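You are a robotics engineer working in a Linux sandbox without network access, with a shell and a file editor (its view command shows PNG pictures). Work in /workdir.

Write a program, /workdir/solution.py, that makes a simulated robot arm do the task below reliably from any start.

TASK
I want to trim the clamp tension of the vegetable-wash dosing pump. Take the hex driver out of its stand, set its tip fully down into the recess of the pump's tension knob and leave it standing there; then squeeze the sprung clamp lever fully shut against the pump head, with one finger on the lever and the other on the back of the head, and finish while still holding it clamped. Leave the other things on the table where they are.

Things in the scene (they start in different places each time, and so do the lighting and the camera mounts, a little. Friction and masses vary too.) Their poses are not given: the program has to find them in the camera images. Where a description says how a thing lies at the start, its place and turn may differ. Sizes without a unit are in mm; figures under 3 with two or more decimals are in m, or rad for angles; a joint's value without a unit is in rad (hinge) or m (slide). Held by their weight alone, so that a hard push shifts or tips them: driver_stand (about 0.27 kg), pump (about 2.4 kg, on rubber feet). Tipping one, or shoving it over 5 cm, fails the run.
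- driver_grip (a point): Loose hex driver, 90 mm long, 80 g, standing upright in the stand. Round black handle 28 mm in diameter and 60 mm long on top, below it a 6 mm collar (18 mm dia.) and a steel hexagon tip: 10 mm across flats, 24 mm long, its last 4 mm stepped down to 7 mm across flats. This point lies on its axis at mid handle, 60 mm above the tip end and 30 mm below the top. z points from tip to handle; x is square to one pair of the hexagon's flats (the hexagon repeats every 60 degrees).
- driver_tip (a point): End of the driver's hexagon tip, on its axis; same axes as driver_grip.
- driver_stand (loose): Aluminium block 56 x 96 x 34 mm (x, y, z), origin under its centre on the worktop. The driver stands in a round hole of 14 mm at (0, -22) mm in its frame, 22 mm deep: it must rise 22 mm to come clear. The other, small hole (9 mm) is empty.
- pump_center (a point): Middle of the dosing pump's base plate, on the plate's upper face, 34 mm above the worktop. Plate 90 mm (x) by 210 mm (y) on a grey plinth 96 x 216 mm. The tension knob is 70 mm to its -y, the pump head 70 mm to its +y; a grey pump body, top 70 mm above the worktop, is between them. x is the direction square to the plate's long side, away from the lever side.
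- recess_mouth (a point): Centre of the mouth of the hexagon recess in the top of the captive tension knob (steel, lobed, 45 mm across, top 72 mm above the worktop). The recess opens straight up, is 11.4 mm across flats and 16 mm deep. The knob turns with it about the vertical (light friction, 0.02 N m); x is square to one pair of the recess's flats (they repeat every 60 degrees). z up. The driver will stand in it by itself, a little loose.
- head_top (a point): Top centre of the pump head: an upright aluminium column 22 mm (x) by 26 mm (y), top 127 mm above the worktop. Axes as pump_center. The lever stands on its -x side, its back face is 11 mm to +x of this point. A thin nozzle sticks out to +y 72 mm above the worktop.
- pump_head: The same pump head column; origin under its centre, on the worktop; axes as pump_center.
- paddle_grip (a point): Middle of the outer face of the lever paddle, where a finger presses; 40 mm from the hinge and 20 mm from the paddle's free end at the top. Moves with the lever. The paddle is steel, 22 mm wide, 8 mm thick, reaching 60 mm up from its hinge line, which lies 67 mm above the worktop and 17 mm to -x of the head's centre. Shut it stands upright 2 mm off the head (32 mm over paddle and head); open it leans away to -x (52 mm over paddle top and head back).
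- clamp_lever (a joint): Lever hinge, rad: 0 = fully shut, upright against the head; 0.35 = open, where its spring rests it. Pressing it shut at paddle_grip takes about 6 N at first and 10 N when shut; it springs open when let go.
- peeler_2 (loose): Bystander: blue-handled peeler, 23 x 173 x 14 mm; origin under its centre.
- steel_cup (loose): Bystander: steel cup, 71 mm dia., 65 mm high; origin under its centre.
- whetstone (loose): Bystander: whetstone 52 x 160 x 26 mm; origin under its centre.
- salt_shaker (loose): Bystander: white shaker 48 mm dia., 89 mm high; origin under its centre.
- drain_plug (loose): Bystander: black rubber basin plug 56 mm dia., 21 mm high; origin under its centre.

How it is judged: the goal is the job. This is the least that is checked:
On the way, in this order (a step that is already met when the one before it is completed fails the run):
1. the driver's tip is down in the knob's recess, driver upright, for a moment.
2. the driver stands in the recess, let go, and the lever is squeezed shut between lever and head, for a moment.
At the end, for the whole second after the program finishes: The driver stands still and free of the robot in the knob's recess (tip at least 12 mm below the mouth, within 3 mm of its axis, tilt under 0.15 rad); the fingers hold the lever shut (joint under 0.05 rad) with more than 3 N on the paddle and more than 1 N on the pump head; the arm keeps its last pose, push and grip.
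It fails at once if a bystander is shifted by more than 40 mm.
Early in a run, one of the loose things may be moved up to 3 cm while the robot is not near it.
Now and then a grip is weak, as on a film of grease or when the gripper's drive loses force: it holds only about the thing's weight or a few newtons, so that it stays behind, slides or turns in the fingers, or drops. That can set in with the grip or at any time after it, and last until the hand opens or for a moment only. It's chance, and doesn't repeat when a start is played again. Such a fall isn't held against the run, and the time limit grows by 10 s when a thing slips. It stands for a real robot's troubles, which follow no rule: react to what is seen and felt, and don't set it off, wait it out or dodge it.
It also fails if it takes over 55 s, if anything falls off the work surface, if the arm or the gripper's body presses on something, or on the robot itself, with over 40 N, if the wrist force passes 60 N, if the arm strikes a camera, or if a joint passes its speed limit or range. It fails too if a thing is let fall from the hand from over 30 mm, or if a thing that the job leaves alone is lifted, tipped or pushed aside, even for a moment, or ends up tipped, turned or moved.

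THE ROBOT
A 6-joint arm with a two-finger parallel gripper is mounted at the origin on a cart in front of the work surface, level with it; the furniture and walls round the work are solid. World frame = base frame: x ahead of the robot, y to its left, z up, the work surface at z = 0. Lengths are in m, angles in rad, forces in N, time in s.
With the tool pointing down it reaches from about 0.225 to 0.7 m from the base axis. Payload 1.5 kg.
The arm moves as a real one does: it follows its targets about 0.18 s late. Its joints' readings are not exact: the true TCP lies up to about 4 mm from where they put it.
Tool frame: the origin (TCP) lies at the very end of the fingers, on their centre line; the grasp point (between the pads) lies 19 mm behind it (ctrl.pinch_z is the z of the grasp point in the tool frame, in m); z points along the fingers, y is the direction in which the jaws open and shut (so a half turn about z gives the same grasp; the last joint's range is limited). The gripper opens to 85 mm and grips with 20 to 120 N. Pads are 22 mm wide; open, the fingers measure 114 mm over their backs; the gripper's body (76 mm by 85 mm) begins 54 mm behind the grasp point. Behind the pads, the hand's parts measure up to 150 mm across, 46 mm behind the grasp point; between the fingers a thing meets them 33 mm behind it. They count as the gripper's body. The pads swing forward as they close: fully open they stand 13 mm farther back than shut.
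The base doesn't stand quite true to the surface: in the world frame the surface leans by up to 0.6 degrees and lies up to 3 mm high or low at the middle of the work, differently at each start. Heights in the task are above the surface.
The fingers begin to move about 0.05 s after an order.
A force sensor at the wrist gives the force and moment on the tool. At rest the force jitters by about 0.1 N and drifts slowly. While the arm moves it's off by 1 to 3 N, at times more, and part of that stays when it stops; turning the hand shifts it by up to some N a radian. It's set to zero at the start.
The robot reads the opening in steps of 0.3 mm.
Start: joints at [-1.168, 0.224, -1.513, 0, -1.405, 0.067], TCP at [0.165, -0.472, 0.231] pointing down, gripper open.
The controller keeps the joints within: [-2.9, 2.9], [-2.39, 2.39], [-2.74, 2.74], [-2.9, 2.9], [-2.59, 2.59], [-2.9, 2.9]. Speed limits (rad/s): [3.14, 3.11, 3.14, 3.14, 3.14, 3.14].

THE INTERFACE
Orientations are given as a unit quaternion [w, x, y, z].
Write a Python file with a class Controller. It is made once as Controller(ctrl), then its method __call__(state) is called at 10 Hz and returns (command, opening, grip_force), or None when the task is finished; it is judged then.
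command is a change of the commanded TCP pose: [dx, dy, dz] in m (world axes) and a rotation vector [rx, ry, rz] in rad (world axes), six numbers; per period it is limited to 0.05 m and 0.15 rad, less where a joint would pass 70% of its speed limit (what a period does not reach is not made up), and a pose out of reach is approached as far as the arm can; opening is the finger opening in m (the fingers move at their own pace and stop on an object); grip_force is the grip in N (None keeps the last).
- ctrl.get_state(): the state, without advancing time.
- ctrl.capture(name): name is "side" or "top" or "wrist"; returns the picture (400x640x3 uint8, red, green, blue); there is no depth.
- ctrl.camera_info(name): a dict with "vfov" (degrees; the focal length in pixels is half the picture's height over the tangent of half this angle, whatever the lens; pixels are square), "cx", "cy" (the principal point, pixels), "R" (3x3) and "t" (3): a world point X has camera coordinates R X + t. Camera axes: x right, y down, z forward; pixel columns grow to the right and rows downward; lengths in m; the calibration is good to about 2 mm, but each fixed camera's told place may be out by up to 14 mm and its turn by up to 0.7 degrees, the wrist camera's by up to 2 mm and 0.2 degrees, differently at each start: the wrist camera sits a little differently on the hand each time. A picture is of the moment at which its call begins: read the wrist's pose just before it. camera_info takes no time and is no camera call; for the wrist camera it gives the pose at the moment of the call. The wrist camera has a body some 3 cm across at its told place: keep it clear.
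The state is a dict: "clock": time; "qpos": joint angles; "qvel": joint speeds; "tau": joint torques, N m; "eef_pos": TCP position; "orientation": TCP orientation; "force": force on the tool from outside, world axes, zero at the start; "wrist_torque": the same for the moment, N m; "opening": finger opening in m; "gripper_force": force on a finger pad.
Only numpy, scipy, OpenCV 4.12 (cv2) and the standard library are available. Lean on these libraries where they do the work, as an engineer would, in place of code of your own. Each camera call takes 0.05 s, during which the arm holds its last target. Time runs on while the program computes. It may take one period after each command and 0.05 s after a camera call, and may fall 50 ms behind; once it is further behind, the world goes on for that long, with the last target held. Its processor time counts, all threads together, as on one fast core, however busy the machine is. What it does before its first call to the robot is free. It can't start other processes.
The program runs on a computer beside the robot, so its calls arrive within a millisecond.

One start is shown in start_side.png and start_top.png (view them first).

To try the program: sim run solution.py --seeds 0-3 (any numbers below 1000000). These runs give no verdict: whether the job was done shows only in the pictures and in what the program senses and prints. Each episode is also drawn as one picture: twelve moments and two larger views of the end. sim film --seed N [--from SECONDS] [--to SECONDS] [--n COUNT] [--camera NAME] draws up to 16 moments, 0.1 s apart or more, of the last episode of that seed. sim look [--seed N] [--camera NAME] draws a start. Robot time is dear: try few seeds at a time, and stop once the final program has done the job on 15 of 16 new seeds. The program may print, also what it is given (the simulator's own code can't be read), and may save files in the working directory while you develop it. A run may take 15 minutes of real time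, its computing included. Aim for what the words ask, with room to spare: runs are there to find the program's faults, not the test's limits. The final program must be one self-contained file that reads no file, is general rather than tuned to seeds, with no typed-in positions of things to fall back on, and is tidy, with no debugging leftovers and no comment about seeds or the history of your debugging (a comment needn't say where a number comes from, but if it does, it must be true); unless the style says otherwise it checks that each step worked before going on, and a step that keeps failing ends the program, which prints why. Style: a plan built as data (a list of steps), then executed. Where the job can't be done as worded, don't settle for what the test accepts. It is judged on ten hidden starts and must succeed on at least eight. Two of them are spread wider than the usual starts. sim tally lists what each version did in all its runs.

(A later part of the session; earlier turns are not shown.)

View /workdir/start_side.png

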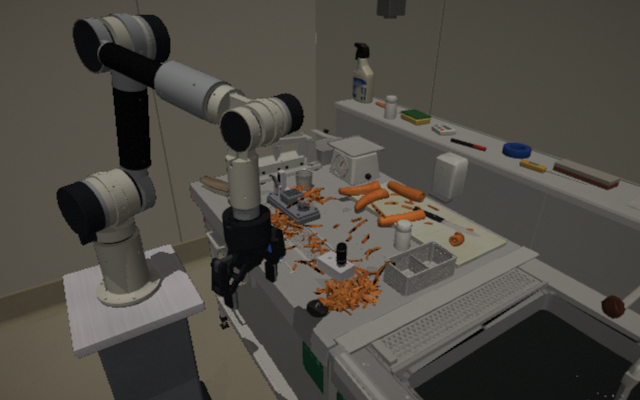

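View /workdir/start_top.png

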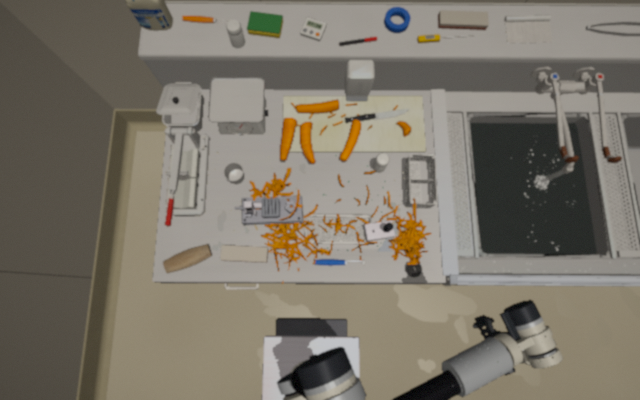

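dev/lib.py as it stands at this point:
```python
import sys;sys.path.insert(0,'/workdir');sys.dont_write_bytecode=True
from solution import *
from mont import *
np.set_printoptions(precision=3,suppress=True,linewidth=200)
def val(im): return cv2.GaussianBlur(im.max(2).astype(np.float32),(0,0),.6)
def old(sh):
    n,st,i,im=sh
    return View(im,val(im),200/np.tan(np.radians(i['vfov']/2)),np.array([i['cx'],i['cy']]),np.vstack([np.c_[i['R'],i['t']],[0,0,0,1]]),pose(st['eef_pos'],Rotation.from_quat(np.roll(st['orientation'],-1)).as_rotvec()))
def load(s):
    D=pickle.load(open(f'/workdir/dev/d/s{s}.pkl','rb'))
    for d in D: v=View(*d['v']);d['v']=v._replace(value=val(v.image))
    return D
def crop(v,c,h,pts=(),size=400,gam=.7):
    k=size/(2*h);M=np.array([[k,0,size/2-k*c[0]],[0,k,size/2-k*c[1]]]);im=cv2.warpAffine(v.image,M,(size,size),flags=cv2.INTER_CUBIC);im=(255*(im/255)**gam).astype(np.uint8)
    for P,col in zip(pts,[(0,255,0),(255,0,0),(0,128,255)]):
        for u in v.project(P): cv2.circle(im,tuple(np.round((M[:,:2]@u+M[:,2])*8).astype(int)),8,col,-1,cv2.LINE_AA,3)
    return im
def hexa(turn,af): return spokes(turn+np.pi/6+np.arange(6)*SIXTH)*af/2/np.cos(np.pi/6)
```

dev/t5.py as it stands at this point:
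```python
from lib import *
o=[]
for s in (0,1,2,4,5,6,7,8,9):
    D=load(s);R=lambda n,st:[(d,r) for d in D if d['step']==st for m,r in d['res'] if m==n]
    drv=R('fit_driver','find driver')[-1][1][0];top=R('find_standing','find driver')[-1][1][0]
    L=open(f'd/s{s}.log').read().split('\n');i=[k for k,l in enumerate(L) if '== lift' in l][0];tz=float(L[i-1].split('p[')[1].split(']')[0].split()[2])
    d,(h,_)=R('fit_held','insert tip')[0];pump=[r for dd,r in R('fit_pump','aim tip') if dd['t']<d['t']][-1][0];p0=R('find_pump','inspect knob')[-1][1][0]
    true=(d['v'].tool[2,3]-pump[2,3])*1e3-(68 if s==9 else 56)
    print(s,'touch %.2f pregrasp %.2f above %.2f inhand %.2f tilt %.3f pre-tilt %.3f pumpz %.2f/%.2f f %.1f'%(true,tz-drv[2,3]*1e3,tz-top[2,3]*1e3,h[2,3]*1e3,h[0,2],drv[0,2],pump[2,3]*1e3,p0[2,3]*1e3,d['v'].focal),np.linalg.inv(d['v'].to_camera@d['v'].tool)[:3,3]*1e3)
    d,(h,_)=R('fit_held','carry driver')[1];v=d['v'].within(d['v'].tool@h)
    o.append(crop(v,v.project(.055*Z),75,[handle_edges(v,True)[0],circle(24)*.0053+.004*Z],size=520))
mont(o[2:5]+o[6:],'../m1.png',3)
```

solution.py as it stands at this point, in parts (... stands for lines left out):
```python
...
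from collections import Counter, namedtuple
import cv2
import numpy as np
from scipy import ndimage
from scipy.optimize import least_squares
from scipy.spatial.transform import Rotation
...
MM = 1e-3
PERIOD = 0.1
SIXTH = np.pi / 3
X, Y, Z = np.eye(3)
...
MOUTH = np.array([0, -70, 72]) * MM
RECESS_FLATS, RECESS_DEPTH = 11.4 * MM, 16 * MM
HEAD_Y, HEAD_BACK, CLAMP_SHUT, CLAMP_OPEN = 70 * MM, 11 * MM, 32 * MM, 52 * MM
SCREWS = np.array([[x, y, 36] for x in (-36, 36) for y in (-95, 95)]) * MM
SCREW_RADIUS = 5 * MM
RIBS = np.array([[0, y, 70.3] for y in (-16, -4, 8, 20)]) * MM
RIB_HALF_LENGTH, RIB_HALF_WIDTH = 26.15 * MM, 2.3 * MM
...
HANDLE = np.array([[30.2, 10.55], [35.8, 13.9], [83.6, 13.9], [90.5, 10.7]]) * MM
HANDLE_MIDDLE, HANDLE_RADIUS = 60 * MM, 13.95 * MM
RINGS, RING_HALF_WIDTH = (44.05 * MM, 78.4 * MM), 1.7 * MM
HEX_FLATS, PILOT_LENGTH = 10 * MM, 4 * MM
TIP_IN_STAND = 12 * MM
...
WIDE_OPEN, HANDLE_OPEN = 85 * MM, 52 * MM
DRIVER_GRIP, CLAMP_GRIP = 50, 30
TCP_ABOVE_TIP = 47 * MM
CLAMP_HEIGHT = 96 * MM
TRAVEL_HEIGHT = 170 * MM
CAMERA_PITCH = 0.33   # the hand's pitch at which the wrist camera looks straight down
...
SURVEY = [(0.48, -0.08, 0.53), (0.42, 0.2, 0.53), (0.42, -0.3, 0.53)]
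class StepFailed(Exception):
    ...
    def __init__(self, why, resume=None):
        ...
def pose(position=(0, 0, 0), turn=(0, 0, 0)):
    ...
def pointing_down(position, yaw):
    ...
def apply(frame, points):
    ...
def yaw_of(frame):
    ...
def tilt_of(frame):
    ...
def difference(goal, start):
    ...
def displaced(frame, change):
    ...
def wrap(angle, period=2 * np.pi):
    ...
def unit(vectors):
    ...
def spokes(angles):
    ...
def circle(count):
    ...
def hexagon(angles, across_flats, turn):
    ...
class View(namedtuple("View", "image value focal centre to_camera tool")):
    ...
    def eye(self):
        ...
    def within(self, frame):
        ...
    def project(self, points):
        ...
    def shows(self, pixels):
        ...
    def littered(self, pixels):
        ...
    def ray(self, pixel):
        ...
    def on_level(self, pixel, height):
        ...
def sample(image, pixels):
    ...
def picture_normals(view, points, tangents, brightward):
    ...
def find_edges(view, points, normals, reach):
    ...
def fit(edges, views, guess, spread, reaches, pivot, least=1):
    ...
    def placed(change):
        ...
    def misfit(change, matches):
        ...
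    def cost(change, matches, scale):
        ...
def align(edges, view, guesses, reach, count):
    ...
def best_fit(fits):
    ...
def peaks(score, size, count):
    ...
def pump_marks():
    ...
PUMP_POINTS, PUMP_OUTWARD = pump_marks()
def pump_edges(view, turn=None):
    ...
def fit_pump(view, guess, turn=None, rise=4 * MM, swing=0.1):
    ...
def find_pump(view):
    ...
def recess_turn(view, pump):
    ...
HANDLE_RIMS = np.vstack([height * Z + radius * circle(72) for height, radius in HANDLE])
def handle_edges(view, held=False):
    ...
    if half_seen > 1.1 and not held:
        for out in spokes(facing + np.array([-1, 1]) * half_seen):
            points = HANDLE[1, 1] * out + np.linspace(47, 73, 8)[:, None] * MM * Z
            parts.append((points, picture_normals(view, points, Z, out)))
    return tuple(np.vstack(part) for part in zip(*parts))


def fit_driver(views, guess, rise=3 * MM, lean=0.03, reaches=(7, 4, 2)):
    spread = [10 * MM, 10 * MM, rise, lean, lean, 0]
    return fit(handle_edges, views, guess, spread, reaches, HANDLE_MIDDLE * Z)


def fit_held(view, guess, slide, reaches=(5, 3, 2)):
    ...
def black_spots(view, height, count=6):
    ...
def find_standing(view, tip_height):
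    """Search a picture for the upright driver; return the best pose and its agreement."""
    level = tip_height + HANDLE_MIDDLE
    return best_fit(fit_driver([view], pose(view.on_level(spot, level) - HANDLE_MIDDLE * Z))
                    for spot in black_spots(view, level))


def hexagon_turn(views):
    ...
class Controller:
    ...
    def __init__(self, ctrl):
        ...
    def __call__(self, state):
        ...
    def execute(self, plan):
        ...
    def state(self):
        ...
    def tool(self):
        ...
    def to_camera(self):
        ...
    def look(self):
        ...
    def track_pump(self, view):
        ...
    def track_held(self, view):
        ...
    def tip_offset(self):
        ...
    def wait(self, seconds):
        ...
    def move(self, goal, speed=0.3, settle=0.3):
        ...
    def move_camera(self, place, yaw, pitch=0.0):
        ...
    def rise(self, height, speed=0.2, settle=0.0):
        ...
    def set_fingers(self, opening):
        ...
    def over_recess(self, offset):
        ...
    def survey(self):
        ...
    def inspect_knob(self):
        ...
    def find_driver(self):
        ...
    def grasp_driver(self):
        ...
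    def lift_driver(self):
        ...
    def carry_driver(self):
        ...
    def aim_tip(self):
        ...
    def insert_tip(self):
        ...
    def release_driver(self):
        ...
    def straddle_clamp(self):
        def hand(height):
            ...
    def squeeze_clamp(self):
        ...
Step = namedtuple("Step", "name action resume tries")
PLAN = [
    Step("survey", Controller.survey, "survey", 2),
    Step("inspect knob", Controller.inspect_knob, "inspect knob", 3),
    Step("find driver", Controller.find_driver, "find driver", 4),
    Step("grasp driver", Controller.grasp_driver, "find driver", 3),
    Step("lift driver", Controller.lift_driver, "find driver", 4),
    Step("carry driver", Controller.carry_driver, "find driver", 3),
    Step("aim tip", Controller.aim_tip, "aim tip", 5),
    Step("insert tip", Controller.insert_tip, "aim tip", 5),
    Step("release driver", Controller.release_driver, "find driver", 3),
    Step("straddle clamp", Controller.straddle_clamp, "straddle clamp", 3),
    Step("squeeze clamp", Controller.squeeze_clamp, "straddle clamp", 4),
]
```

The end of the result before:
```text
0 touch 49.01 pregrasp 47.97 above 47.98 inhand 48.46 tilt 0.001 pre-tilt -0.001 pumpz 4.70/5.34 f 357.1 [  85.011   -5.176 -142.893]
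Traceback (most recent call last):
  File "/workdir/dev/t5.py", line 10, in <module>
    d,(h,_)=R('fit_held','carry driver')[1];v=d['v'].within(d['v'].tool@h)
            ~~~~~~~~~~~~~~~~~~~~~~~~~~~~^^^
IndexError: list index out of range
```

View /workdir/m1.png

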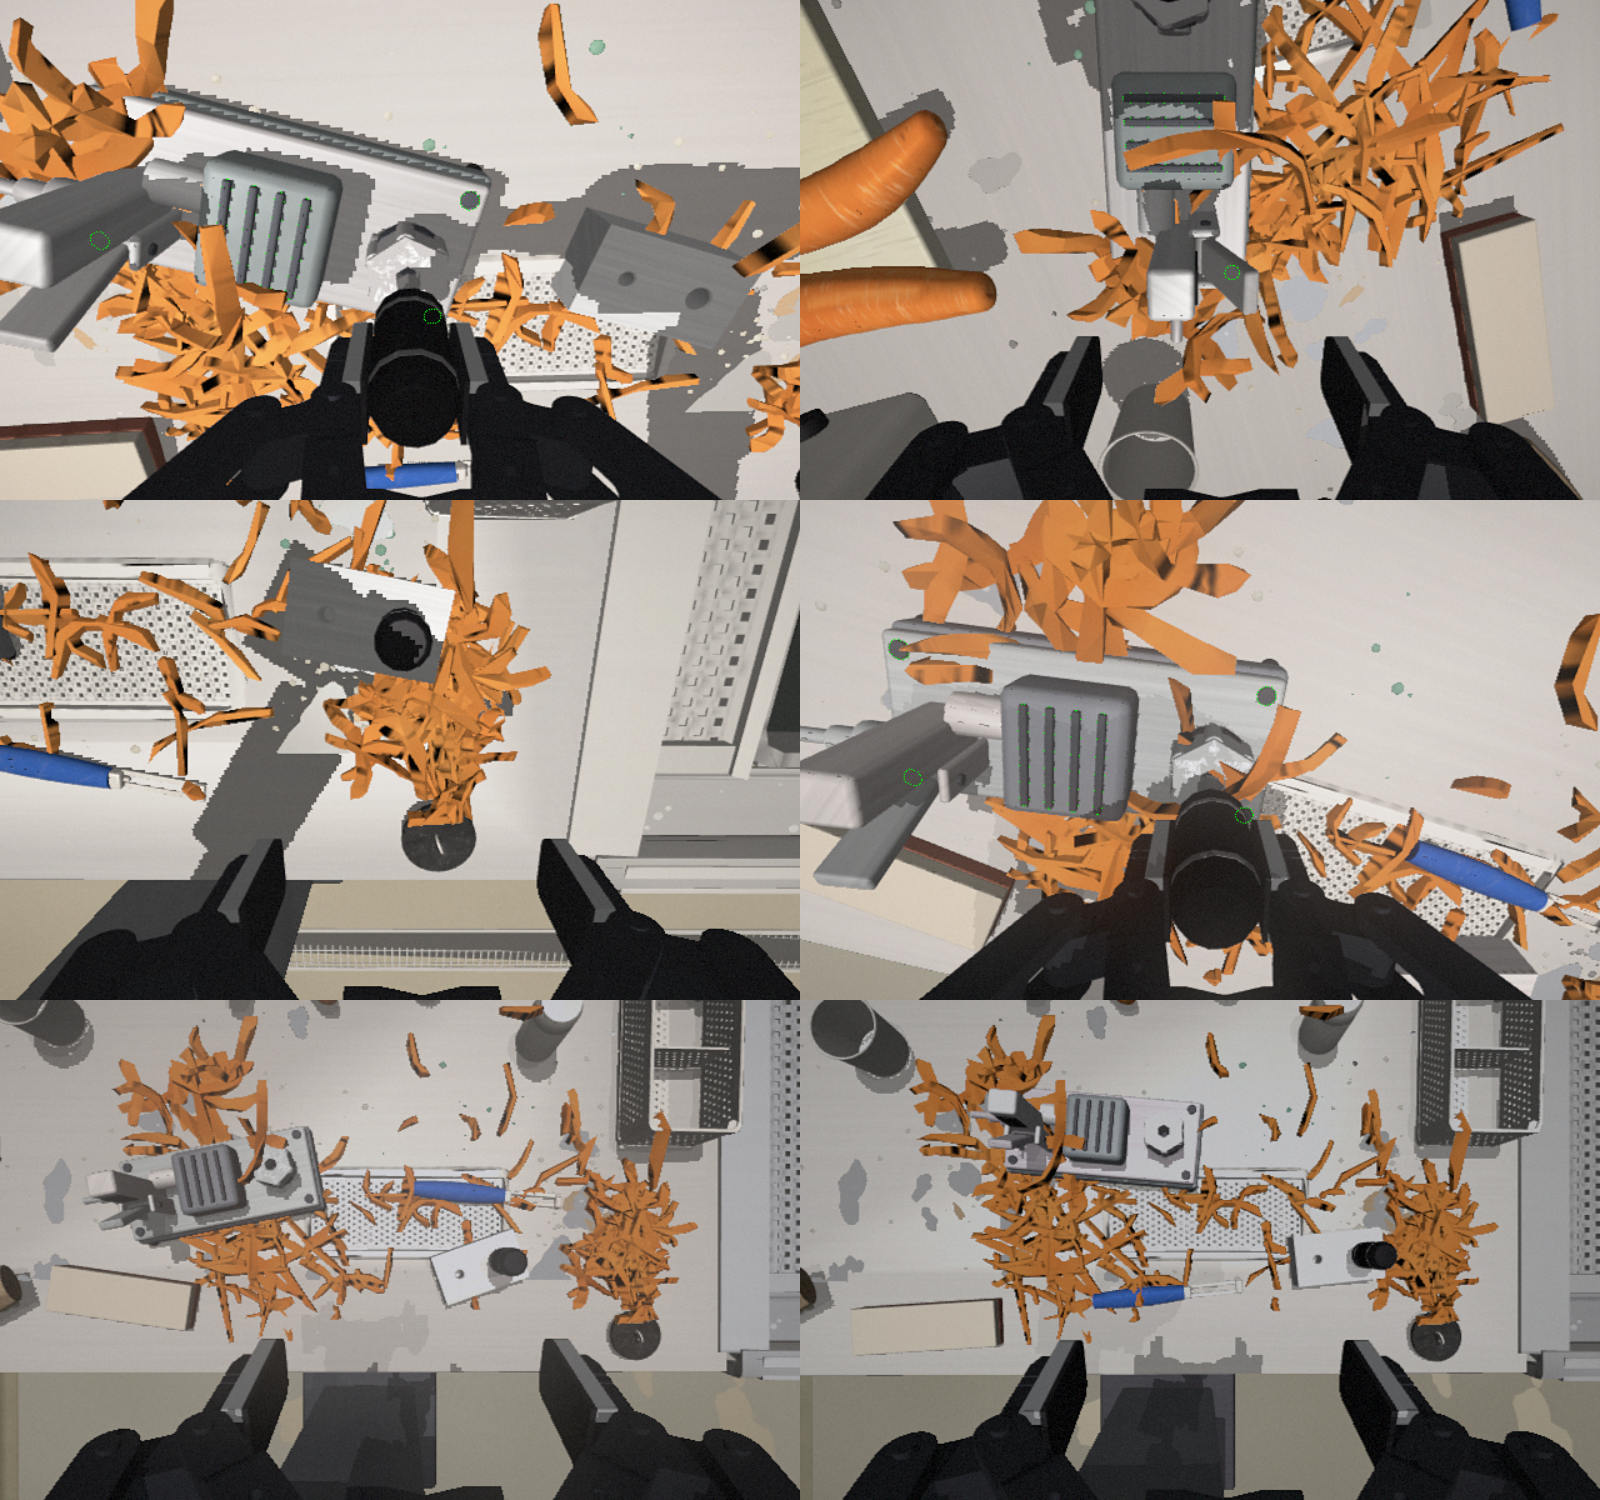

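```bash
cd /workdir/dev; sed -i "s/R('fit_held','carry driver')\[1\]/(R('fit_held','carry driver') or R('fit_held','aim tip'))[1]/" t5.py; python3 t5.py
```

View /workdir/m1.png

```text
0 touch 49.01 pregrasp 47.97 above 47.98 inhand 48.46 tilt 0.001 pre-tilt -0.001 pumpz 4.70/5.34 f 357.1 [  85.011   -5.176 -142.893]
1 touch 49.51 pregrasp 47.97 above 48.24 inhand 48.62 tilt 0.006 pre-tilt 0.004 pumpz 1.81/2.60 f 357.1 [  85.01    -3.273 -142.886]
2 touch 47.61 pregrasp 47.97 above 49.01 inhand 51.55 tilt -0.053 pre-tilt -0.002 pumpz 1.30/1.43 f 357.1 [  85.01    -4.982 -142.884]
4 touch 49.30 pregrasp 47.99 above 49.67 inhand 49.94 tilt -0.004 pre-tilt 0.009 pumpz 2.61/3.74 f 357.1 [  85.006   -4.612 -142.888]
5 touch 48.47 pregrasp 47.97 above 48.12 inhand 49.46 tilt 0.000 pre-tilt 0.003 pumpz -0.19/0.68 f 357.1 [  85.013   -5.049 -142.89 ]
6 touch 48.54 pregrasp 48.04 above 49.77 inhand 49.41 tilt 0.002 pre-tilt 0.007 pumpz 5.32/5.67 f 357.1 [  85.007   -5.055 -142.887]
7 touch 47.96 pregrasp 47.95 above 48.14 inhand 49.22 tilt -0.001 pre-tilt -0.002 pumpz 3.23/3.78 f 357.1 [  85.01    -4.038 -142.886]
8 touch 49.34 pregrasp 47.98 above 50.36 inhand 49.46 tilt 0.003 pre-tilt 0.004 pumpz 1.40/2.41 f 357.1 [  85.01    -3.84  -142.883]
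9 touch 49.92 pregrasp 47.94 above 49.33 inhand 51.30 tilt -0.034 pre-tilt -0.000 pumpz 0.79/1.98 f 357.1 [  85.011   -5.466 -142.885]
```

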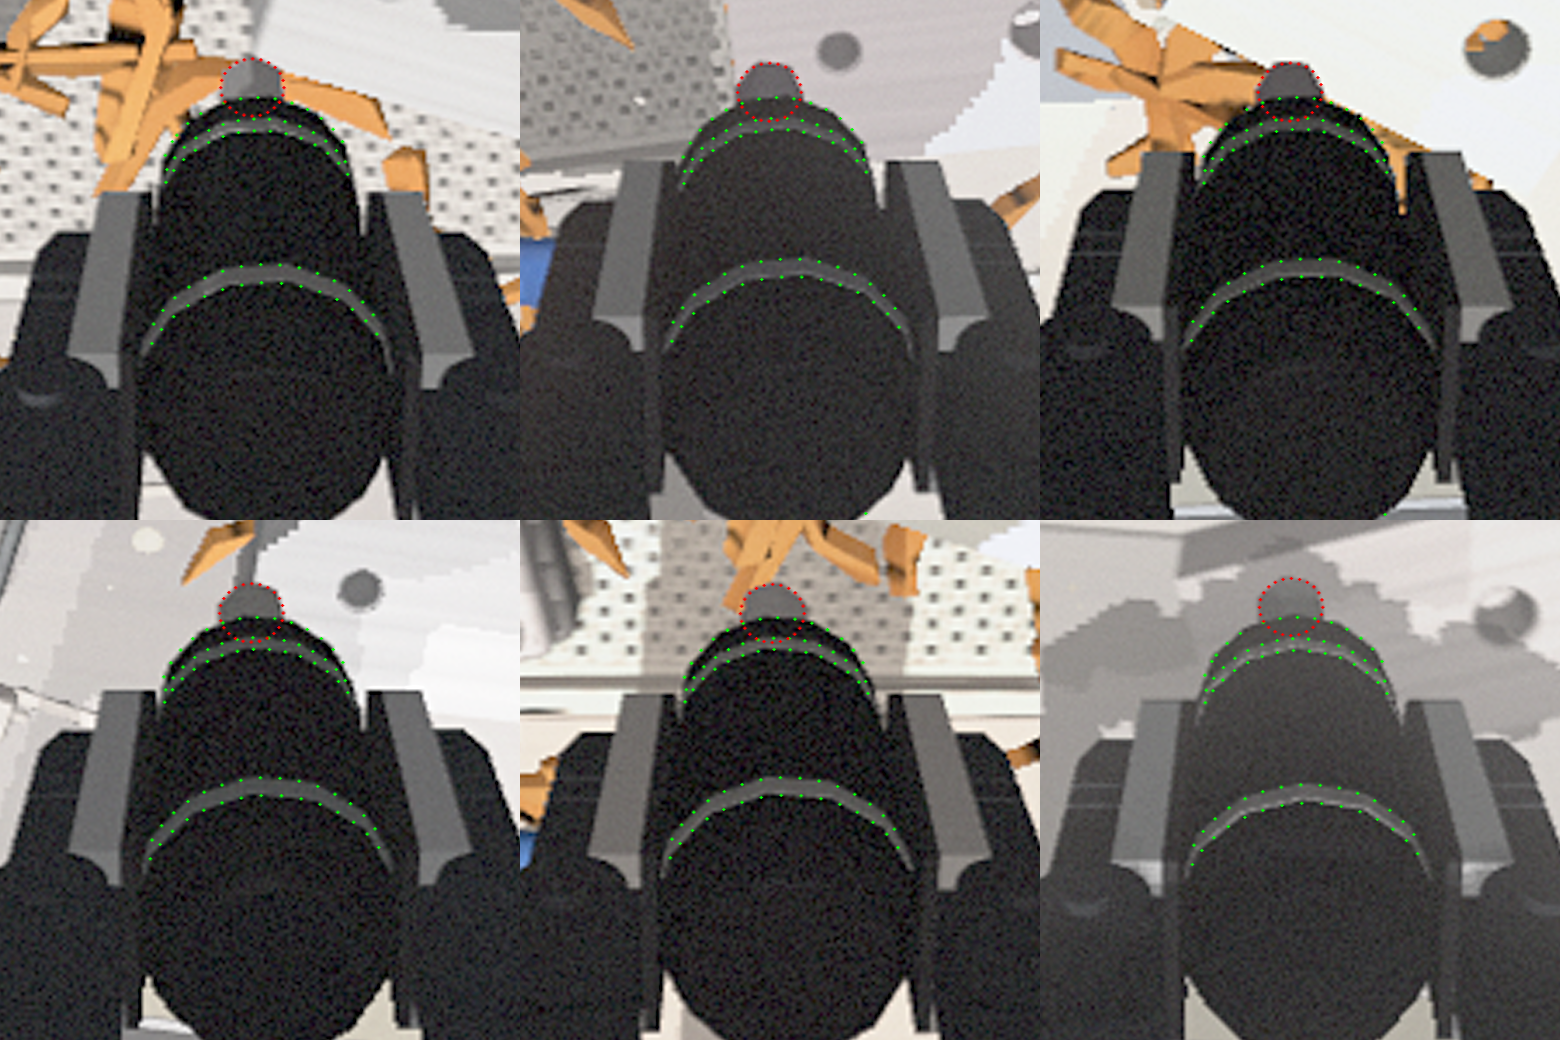

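```bash
cd /workdir/dev; sed -n '/== grasp/,/== carry/p' d/s2.log | tail -24; sed -n '/== insert/,/== strad/p' d/s2.log | head -42; sed -n '/== grasp/,/== carry/p' d/s9.log | tail -22; cat > t6.py <<'E'
from lib import *
for s in (2,4,7,9):
    D=load(s)
    for d in D[:20]:
        for n,r in d['res']:
            if n=='fit_held' and d['step']!='carry driver':
                v=d['v'].within(d['v'].tool@r[0]);print(s,d['step'],v.project(np.array([[0,0,.004],[.014,0,.044],[.014,0,.078],[-.0107,0,.09]]))[:,1],r[0][:3,3]*1e3)
            if n=='fit_driver' and d['step'].startswith('rel'): print(fit_driver([d['v']],r[0],rise=.01,lean=.1)[0][:3,3]*1e3)
E
python3 t6.py
```

```text
  . 6.84 p[ 554.15 -196.92   80.74] e[ 0.88 -0.57 18.61] F[1.3  1.   0.55] M[ 0.01 -0.01  0.  ] o52.0 g0.0
  . 6.94 p[ 553.78 -196.12   70.28] e[ 0.53  0.19 11.22] F[0.63 1.11 0.46] M[-0.01 -0.   -0.01] o52.0 g0.0
  . 7.04 p[ 553.62 -195.64   63.89] e[0.37 0.66 4.82] F[-0.14  1.5  -0.28] M[-0.01 -0.01 -0.  ] o52.0 g0.0
  . 7.14 p[ 553.78 -195.46   61.3 ] e[0.52 0.84 2.23] F[0.72 0.75 0.32] M[ 0.01  0.   -0.01] o52.0 g0.0
  . 7.24 p[ 553.99 -195.41   60.55] e[0.74 0.89 1.48] F[-0.12  0.63  0.33] M[-0.01 -0.    0.  ] o52.0 g0.0
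  . 7.34 p[ 554.02 -195.39   60.23] e[0.77 0.91 1.16] F[-0.54  1.08 -0.05] M[-0.   -0.02  0.  ] o46.0 g0.0
  . 7.44 p[ 553.76 -195.91   59.99] e[0.5  0.39 0.93] F[-0.17  0.57  0.17] M[-0.01  0.01 -0.01] o31.2 g0.0
  . 7.54 p[ 553.67 -196.25   60.04] e[0.42 0.05 0.98] F[-0.22  2.25  5.96] M[0.33 0.02 0.01] o26.7 g49.1
  . 7.64 p[ 553.67 -196.27   60.04] e[0.42 0.04 0.98] F[-0.09  2.18  5.84] M[ 0.33  0.   -0.01] o26.7 g49.1
7.64 == lift driver
  . 7.74 p[ 553.53 -196.39   59.92] e[ 0.28 -0.09 -1.13] F[-0.35  1.19  0.13] M[ 0.07  0.01 -0.  ] o27.3 g23.6
  . 7.84 p[ 553.51 -196.48   59.93] e[ 0.26 -0.17 -6.67] F[-0.27  1.42 -0.37] M[ 0.15 -0.04 -0.  ] o27.3 g14.4
  . 7.94 p[ 552.53 -196.28   60.04] e[ -0.73   0.02 -14.58] F[-0.39  0.7  -1.63] M[-0.01 -0.06  0.  ] o27.3 g14.0
  . 8.04 p[ 549.62 -195.53   63.94] e[ -3.63   0.77 -19.58] F[-0.98  1.69 -1.6 ] M[ 0.01  0.01 -0.01] o27.3 g13.2
  . 8.14 p[ 550.93 -195.93   73.95] e[ -2.32   0.37 -17.58] F[-0.15  0.73 -0.15] M[ 0. -0. -0.] o27.3 g13.2
  . 8.24 p[ 552.64 -196.42   84.43] e[ -0.61  -0.12 -12.66] F[ 0.04  1.2  -0.96] M[-0.01 -0.01 -0.01] o27.3 g13.0
  . 8.34 p[ 553.22 -196.58   92.03] e[-0.04 -0.27 -7.04] F[-0.09  1.07 -0.3 ] M[-0.01 -0.01  0.01] o27.3 g13.0
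     fit_held v4 [ 1.8   1.39 51.26] z[-0.04 -0.   -1.  ] yaw 0.001 ag 0.95 (0.01s)
  . 8.49 p[ 553.15 -196.55   97.93] e[-0.1  -0.24 -7.72] F[ 0.54  0.03 -1.43] M[-0.01 -0.01 -0.01] o27.3 g13.0
  . 8.59 p[ 552.67 -196.39  102.63] e[ -0.58  -0.09 -18.94] F[ 0.49  0.63 -3.18] M[-0. -0.  0.] o27.3 g13.0
  . 8.69 p[ 552.76 -196.4   113.08] e[ -0.49  -0.09 -24.39] F[ 0.76  0.33 -2.14] M[-0.02 -0.   -0.01] o27.3 g14.2
  . 8.79 p[ 553.63 -196.63  127.18] e[  0.38  -0.33 -16.88] F[0.07 0.59 0.6 ] M[-0. -0. -0.] o27.3 g14.1
     fit_held v5 [ 1.74  1.39 51.61] z[-0.04 -0.   -1.  ] yaw 0.001 ag 0.95 (0.01s)
8.84 == carry driver
12.49 == insert tip
  . 12.59 p[590.74 -24.54 127.8 ] e[ 0.1  -0.43  1.17] F[-0.04  0.6  -0.98] M[-0.01 -0.05  0.  ] o27.3 g14.2
  . 12.69 p[590.75 -24.53 127.5 ] e[ 0.11 -0.42  1.47] F[-0.02  0.57 -0.66] M[ 0.01 -0.05 -0.  ] o27.3 g14.2
  . 12.79 p[590.72 -24.53 126.98] e[ 0.09 -0.42  1.56] F[ 0.09  0.99 -0.75] M[-0.01 -0.04 -0.01] o27.3 g14.2
  . 12.89 p[590.71 -24.53 126.41] e[ 0.07 -0.42  1.58] F[-0.27  1.17 -0.86] M[ 0.   -0.05  0.01] o27.3 g14.2
  . 12.99 p[590.71 -24.53 125.82] e[ 0.07 -0.42  1.59] F[ 0.    0.64 -0.78] M[-0.   -0.04 -0.02] o27.3 g14.2
  . 13.09 p[590.71 -24.53 125.23] e[ 0.07 -0.42  1.6 ] F[ 0.03  0.92 -0.9 ] M[-0.   -0.04  0.01] o27.3 g14.2
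  . 13.19 p[590.71 -24.53 124.64] e[ 0.07 -0.42  1.61] F[ 0.09  0.46 -1.05] M[ 0.   -0.05  0.  ] o27.3 g14.2
  . 13.29 p[590.71 -24.53 124.04] e[ 0.08 -0.42  1.61] F[ 0.    1.12 -0.8 ] M[-0.02 -0.04 -0.01] o27.3 g14.2
  . 13.39 p[590.71 -24.53 123.44] e[ 0.08 -0.42  1.61] F[ 0.2   0.85 -1.06] M[-0.   -0.03 -0.  ] o27.3 g14.2
  . 13.49 p[590.71 -24.53 122.84] e[ 0.08 -0.42  1.62] F[-0.12  0.81 -0.95] M[-0.01 -0.02 -0.01] o27.3 g14.2
  . 13.59 p[590.72 -24.53 122.24] e[ 0.08 -0.42  1.62] F[-0.5   0.47 -1.14] M[-0.02 -0.02 -0.03] o27.3 g14.2
  . 13.69 p[590.72 -24.53 121.64] e[ 0.08 -0.42  1.62] F[ 0.08  0.75 -0.91] M[ 0.01 -0.04 -0.01] o27.3 g14.2
  . 13.79 p[590.71 -24.53 121.04] e[ 0.08 -0.42  1.62] F[-0.03  0.51 -0.92] M[-0.   -0.03  0.  ] o27.3 g14.2
  . 13.89 p[590.72 -24.53 120.44] e[ 0.08 -0.42  1.62] F[-0.12  0.87 -0.84] M[-0.   -0.03  0.01] o27.3 g14.2
  . 13.99 p[590.71 -24.53 119.84] e[ 0.07 -0.42  1.62] F[-0.21  0.74 -0.9 ] M[-0.   -0.01 -0.  ] o27.3 g14.2
  . 14.09 p[590.7  -24.53 119.2 ] e[ 0.06 -0.43  2.18] F[ 0.22  0.64 -0.83] M[-0.02 -0.02 -0.  ] o27.3 g14.2
  . 14.19 p[590.72 -24.53 118.31] e[ 0.08 -0.43  2.49] F[-0.18  0.78 -0.51] M[-0.01 -0.   -0.01] o27.3 g14.1
  . 14.29 p[590.71 -24.54 117.2 ] e[ 0.07 -0.43  2.58] F[ 0.06  1.01 -1.31] M[-0.   -0.03  0.  ] o27.3 g14.1
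  . 14.39 p[590.71 -24.51 116.03] e[ 0.07 -0.41  2.6 ] F[ 0.02  0.24 -1.17] M[-0.03 -0.01  0.01] o27.3 g14.1
  . 14.49 p[590.68 -24.29 114.8 ] e[ 0.04 -0.18  2.58] F[ 0.05  0.66 -0.89] M[-0.03 -0.01 -0.01] o27.3 g14.1
  . 14.59 p[590.68 -24.29 113.65] e[ 0.04 -0.18  2.03] F[-0.46  1.15 -0.56] M[-0.01 -0.01 -0.  ] o27.3 g14.1
  . 14.69 p[590.68 -24.29 112.76] e[ 0.04 -0.18  1.73] F[ 0.04  0.81 -0.65] M[-0.02  0.   -0.  ] o27.3 g14.1
  . 14.79 p[590.69 -24.29 112.07] e[ 0.05 -0.18  1.64] F[-0.45  0.73 -0.78] M[-0.02 -0.02 -0.  ] o27.3 g14.1
  . 14.89 p[590.7  -24.3  111.45] e[ 0.07 -0.19  1.62] F[-0.22  0.91 -0.9 ] M[-0.02 -0.01 -0.01] o27.3 g14.1
  . 14.99 p[590.7  -24.29 110.83] e[ 0.07 -0.18  1.61] F[-0.51  0.63 -0.84] M[-0.   -0.    0.01] o27.3 g14.1
  . 15.09 p[590.71 -24.3  110.22] e[ 0.07 -0.19  1.6 ] F[-0.69  1.08 -0.77] M[-0.01 -0.01 -0.  ] o27.3 g14.1
  . 15.19 p[590.71 -24.3  109.62] e[ 0.07 -0.19  1.59] F[-0.32  1.13 -1.05] M[-0.03 -0.01 -0.  ] o27.3 g14.1
  . 15.29 p[590.7  -24.29 109.02] e[ 0.07 -0.18  1.59] F[-0.4   0.73 -0.64] M[-0.02 -0.02  0.  ] o27.3 g14.1
  . 15.39 p[590.71 -24.3  108.41] e[ 0.07 -0.19  1.59] F[-0.37  0.72 -0.69] M[-0.04 -0.02 -0.  ] o27.3 g14.1
  . 15.49 p[590.84 -24.3  108.03] e[ 0.2  -0.19  1.8 ] F[-0.38  0.8   1.62] M[-0.02  0.02 -0.01] o27.3 g14.4
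  . 15.59 p[590.99 -24.3  107.65] e[ 0.35 -0.19  2.03] F[-0.23  0.69  1.78] M[-0.03 -0.01  0.  ] o27.3 g14.6
  . 15.69 p[590.9  -24.3  106.92] e[ 0.27 -0.19  1.89] F[-0.08  1.06  1.81] M[-0.02 -0.01 -0.01] o27.3 g14.9
  . 15.79 p[590.82 -24.3  106.17] e[ 0.18 -0.19  1.75] F[-0.21  1.    1.94] M[ 0.01 -0.01 -0.  ] o27.3 g15.2
  . 15.89 p[590.78 -24.3  105.5 ] e[ 0.14 -0.19  1.68] F[0.04 1.07 1.78] M[ 0.02 -0.    0.  ] o27.3 g15.5
  . 15.99 p[590.74 -24.3  104.91] e[ 0.1  -0.19  1.08] F[-0.22  0.74  1.67] M[ 0.02 -0.02  0.  ] o27.3 g15.8
     fit_held v13 [ 0.68  0.19 51.55] z[-0.05 -0.   -1.  ] yaw 0.001 ag 0.89 (0.01s)
16.04 == release driver
  . 16.14 p[590.64 -24.3  104.38] e[-0.   -0.19  0.56] F[-0.41  0.92  0.38] M[-0.01 -0.03 -0.01] o33.2 g0.0
  . 16.24 p[590.52 -24.3  104.15] e[-0.11 -0.19  0.33] F[-0.    0.76  0.24] M[-0.   -0.01 -0.  ] o48.0 g0.0
  . 16.34 p[590.54 -24.3  104.15] e[-0.09 -0.19  0.32] F[-0.08  0.71  0.24] M[-0.01 -0.03 -0.01] o52.0 g0.0
  . 16.44 p[590.55 -24.31 104.15] e[-0.09 -0.2   0.32] F[-0.06  0.82  0.1 ] M[-0.02 -0.03 -0.02] o52.0 g0.0
  . 11.43 p[ 465.24 -192.89   66.97] e[-0.04 -0.28  4.77] F[-0.82  1.25 -0.15] M[-0.02  0.   -0.  ] o52.0 g0.0
  . 11.53 p[ 465.37 -192.9    64.39] e[ 0.08 -0.29  2.19] F[-0.33  0.84 -0.08] M[-0.01 -0.02 -0.  ] o52.0 g0.0
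  . 11.63 p[ 465.58 -192.96   63.63] e[ 0.29 -0.35  1.43] F[-0.96  0.93 -0.37] M[ 0.01 -0.02 -0.  ] o52.0 g0.0
  . 11.73 p[ 465.61 -192.96   63.31] e[ 0.32 -0.35  1.11] F[-0.52  1.22 -0.42] M[-0.01 -0.01 -0.01] o46.0 g0.0
  . 11.83 p[ 465.54 -192.92   63.1 ] e[ 0.26 -0.31  0.9 ] F[-0.59  1.39  0.26] M[ 0.03 -0.01 -0.01] o31.2 g0.1
  . 11.93 p[ 465.56 -193.1    63.18] e[ 0.27 -0.49  0.98] F[-0.75  1.46  6.56] M[ 0.1   0.   -0.02] o27.0 g48.7
  . 12.03 p[ 465.54 -193.01   63.14] e[ 0.25 -0.4   0.94] F[-0.24  6.32  4.13] M[ 0.73 -0.07 -0.03] o26.7 g49.0
12.03 == lift driver
  . 12.13 p[ 465.48 -193.02   63.06] e[ 0.19 -0.41 -1.12] F[-0.75  1.57 -1.1 ] M[ 0.09 -0.03 -0.01] o27.8 g12.0
  . 12.23 p[ 465.48 -193.01   63.06] e[ 0.2  -0.41 -6.67] F[-0.64  1.39 -0.74] M[ 0.09 -0.01 -0.01] o27.8 g6.7
  . 12.33 p[ 464.22 -192.6    63.42] e[ -1.06   0.   -14.33] F[-0.11  1.5  -0.98] M[-0.01 -0.04 -0.01] o27.8 g6.5
  . 12.43 p[ 461.65 -191.74   68.04] e[ -3.64   0.86 -18.61] F[-1.02  1.68 -1.69] M[ 0.02 -0.05 -0.  ] o26.7 g49.2
  . 12.53 p[ 463.02 -192.22   77.88] e[ -2.27   0.39 -16.79] F[-0.31  1.11 -1.24] M[-0.01 -0.03 -0.01] o26.7 g49.2
  . 12.63 p[ 464.66 -192.78   87.86] e[ -0.63  -0.17 -12.36] F[ 0.08  2.09 -1.45] M[-0.01 -0.02 -0.02] o26.7 g49.2
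  . 12.73 p[ 465.21 -192.97   95.26] e[-0.08 -0.37 -6.94] F[-0.39  0.37 -1.53] M[-0.   -0.01 -0.01] o26.7 g49.2
     fit_held v6 [ 1.5   1.79 50.71] z[-0.03 -0.   -1.  ] yaw 0.000 ag 0.95 (0.01s)
  . 12.88 p[ 465.16 -192.97  101.16] e[-0.12 -0.36 -7.63] F[-0.38  1.05 -1.4 ] M[-0.01 -0.01 -0.01] o26.7 g49.2
  . 12.98 p[ 464.66 -192.81  105.89] e[ -0.63  -0.2  -18.81] F[-0.8   1.34 -0.92] M[-0.01 -0.02 -0.01] o26.7 g49.2
  . 13.08 p[ 464.75 -192.85  116.35] e[ -0.54  -0.24 -24.26] F[-1.63  2.52 -1.58] M[-0.01 -0.01 -0.01] o26.7 g49.2
  . 13.18 p[ 465.65 -193.16  130.35] e[  0.37  -0.56 -16.85] F[-2.29 -0.24 -0.01] M[-0.02 -0.01 -0.  ] o26.7 g49.2
     fit_held v7 [ 1.37  1.82 51.19] z[-0.04 -0.   -1.  ] yaw 0.000 ag 0.96 (0.00s)
13.23 == carry driver
2 lift driver [227.894 238.231 280.484 356.724] [ 1.799  1.391 51.256]
2 lift driver [227.764 238.249 280.562 356.516] [ 1.738  1.387 51.612]
2 aim tip [227.684 238.158 280.488 356.504] [ 1.827  0.181 51.527]
2 aim tip [227.535 238.132 280.518 356.308] [ 1.806  0.231 51.805]
2 aim tip [227.56  238.132 280.51  356.352] [ 1.815  0.187 51.74 ]
2 insert tip [229.562 241.816 285.982 361.316] [ 0.68   0.188 51.554]
[590.582 -24.366  55.927]
4 lift driver [232.964 241.762 282.675 360.565] [-0.721  0.515 49.454]
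4 lift driver [232.858 241.731 282.694 360.47 ] [-0.71   0.432 49.588]
4 aim tip [232.857 241.758 282.7   360.345] [-0.789 -0.591 49.767]
4 aim tip [232.846 241.741 282.694 360.381] [-0.752 -0.522 49.707]
4 aim tip [232.751 241.716 282.689 360.217] [-0.784 -0.49  49.909]
4 insert tip [233.077 241.866 282.627 360.183] [-1.016 -0.378 49.94 ]
[586.44   66.425  57.907]
7 lift driver [233.244 241.842 282.638 360.856] [-0.733  0.102 49.066]
7 lift driver [233.147 241.839 282.706 360.807] [-0.726  0.016 49.195]
7 aim tip [233.181 241.857 282.702 360.802] [-0.75  -0.354 49.2  ]
7 aim tip [233.054 241.822 282.745 360.749] [-0.708 -0.299 49.301]
7 aim tip [233.115 241.801 282.651 360.727] [-0.722 -0.359 49.232]
7 insert tip [233.405 241.987 282.716 360.832] [-0.901 -0.297 49.215]
[475.962 -63.014  58.658]
9 lift driver [228.748 239.223 281.756 358.307] [ 1.501  1.788 50.711]
9 lift driver [228.63  239.223 281.746 357.933] [ 1.367  1.823 51.191]
9 aim tip [228.774 239.175 281.537 357.906] [ 1.343  0.249 51.017]
9 aim tip [228.763 239.218 281.603 357.868] [ 1.297  0.261 51.146]
9 aim tip [228.674 239.176 281.588 357.781] [ 1.317  0.169 51.234]
9 insert tip [228.841 239.259 281.557 357.734] [ 1.18   0.065 51.296]
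9 aim tip [228.728 239.198 281.576 357.785] [ 1.287  0.182 51.225]
```

```bash
cd /workdir/dev; cat > t7.py <<'E'
from lib import *
rows=[[],[],[],[]]
for s in (2,5,6,7,9):
    D=load(s);R=lambda n,st:[(d,r) for d in D if d['step'] in st for m,r in d['res'] if m==n]
    d,(p,_)=R('find_pump',['inspect knob'])[-1];t=R('recess_turn',['inspect knob'])[-1][1][0];v=d['v'].within(p)
    rows[0].append(crop(v,v.project(MOUTH),20,[hexa(t,.0114)+MOUTH],310))
    H=R('fit_held',['lift driver','carry driver']);ht=R('hexagon_turn',['aim tip'])[0][1]
    vs=[d['v'].within(d['v'].tool@r[0]) for d,r in H];print(s,np.degrees(ht),[round(np.degrees(hexagon_turn([v]))) for v in vs])
    v=vs[-1]._replace(image=np.mean([v.image for v in vs],0).astype(np.uint8));rows[1].append(crop(v,v.project(.004*Z),20,[hexa(ht,.01)+.004*Z],310,1))
    for k,j in((2,0),(3,2)):
        d,(h,_)=R('fit_held',['aim tip'])[j];p=[r for n,r in d['res'] if 'pump' in n][-1][0];v=d['v'];print('   ',np.degrees(t),np.degrees(recess_turn(v,p)[0]),recess_turn(v,p)[1])
        rows[k].append(crop(v,v.project(apply(p,MOUTH)),24,[apply(p,hexa(t,.0114)+MOUTH),apply(v.tool@h,hexa(ht,.01)+.004*Z)],310))
mont(sum(rows,[]),'../m1.png',5)
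E
python3 t7.py
```

View /workdir/m1.png

```text
Traceback (most recent call last):
  File "/workdir/dev/t7.py", line 7, in <module>
    H=R('fit_held',['lift driver','carry driver']);ht=R('hexagon_turn',['aim tip'])[0][1]
                                                      ~~~~~~~~~~~~~~~~~~~~~~~~~~~~~^^^
IndexError: list index out of range
```

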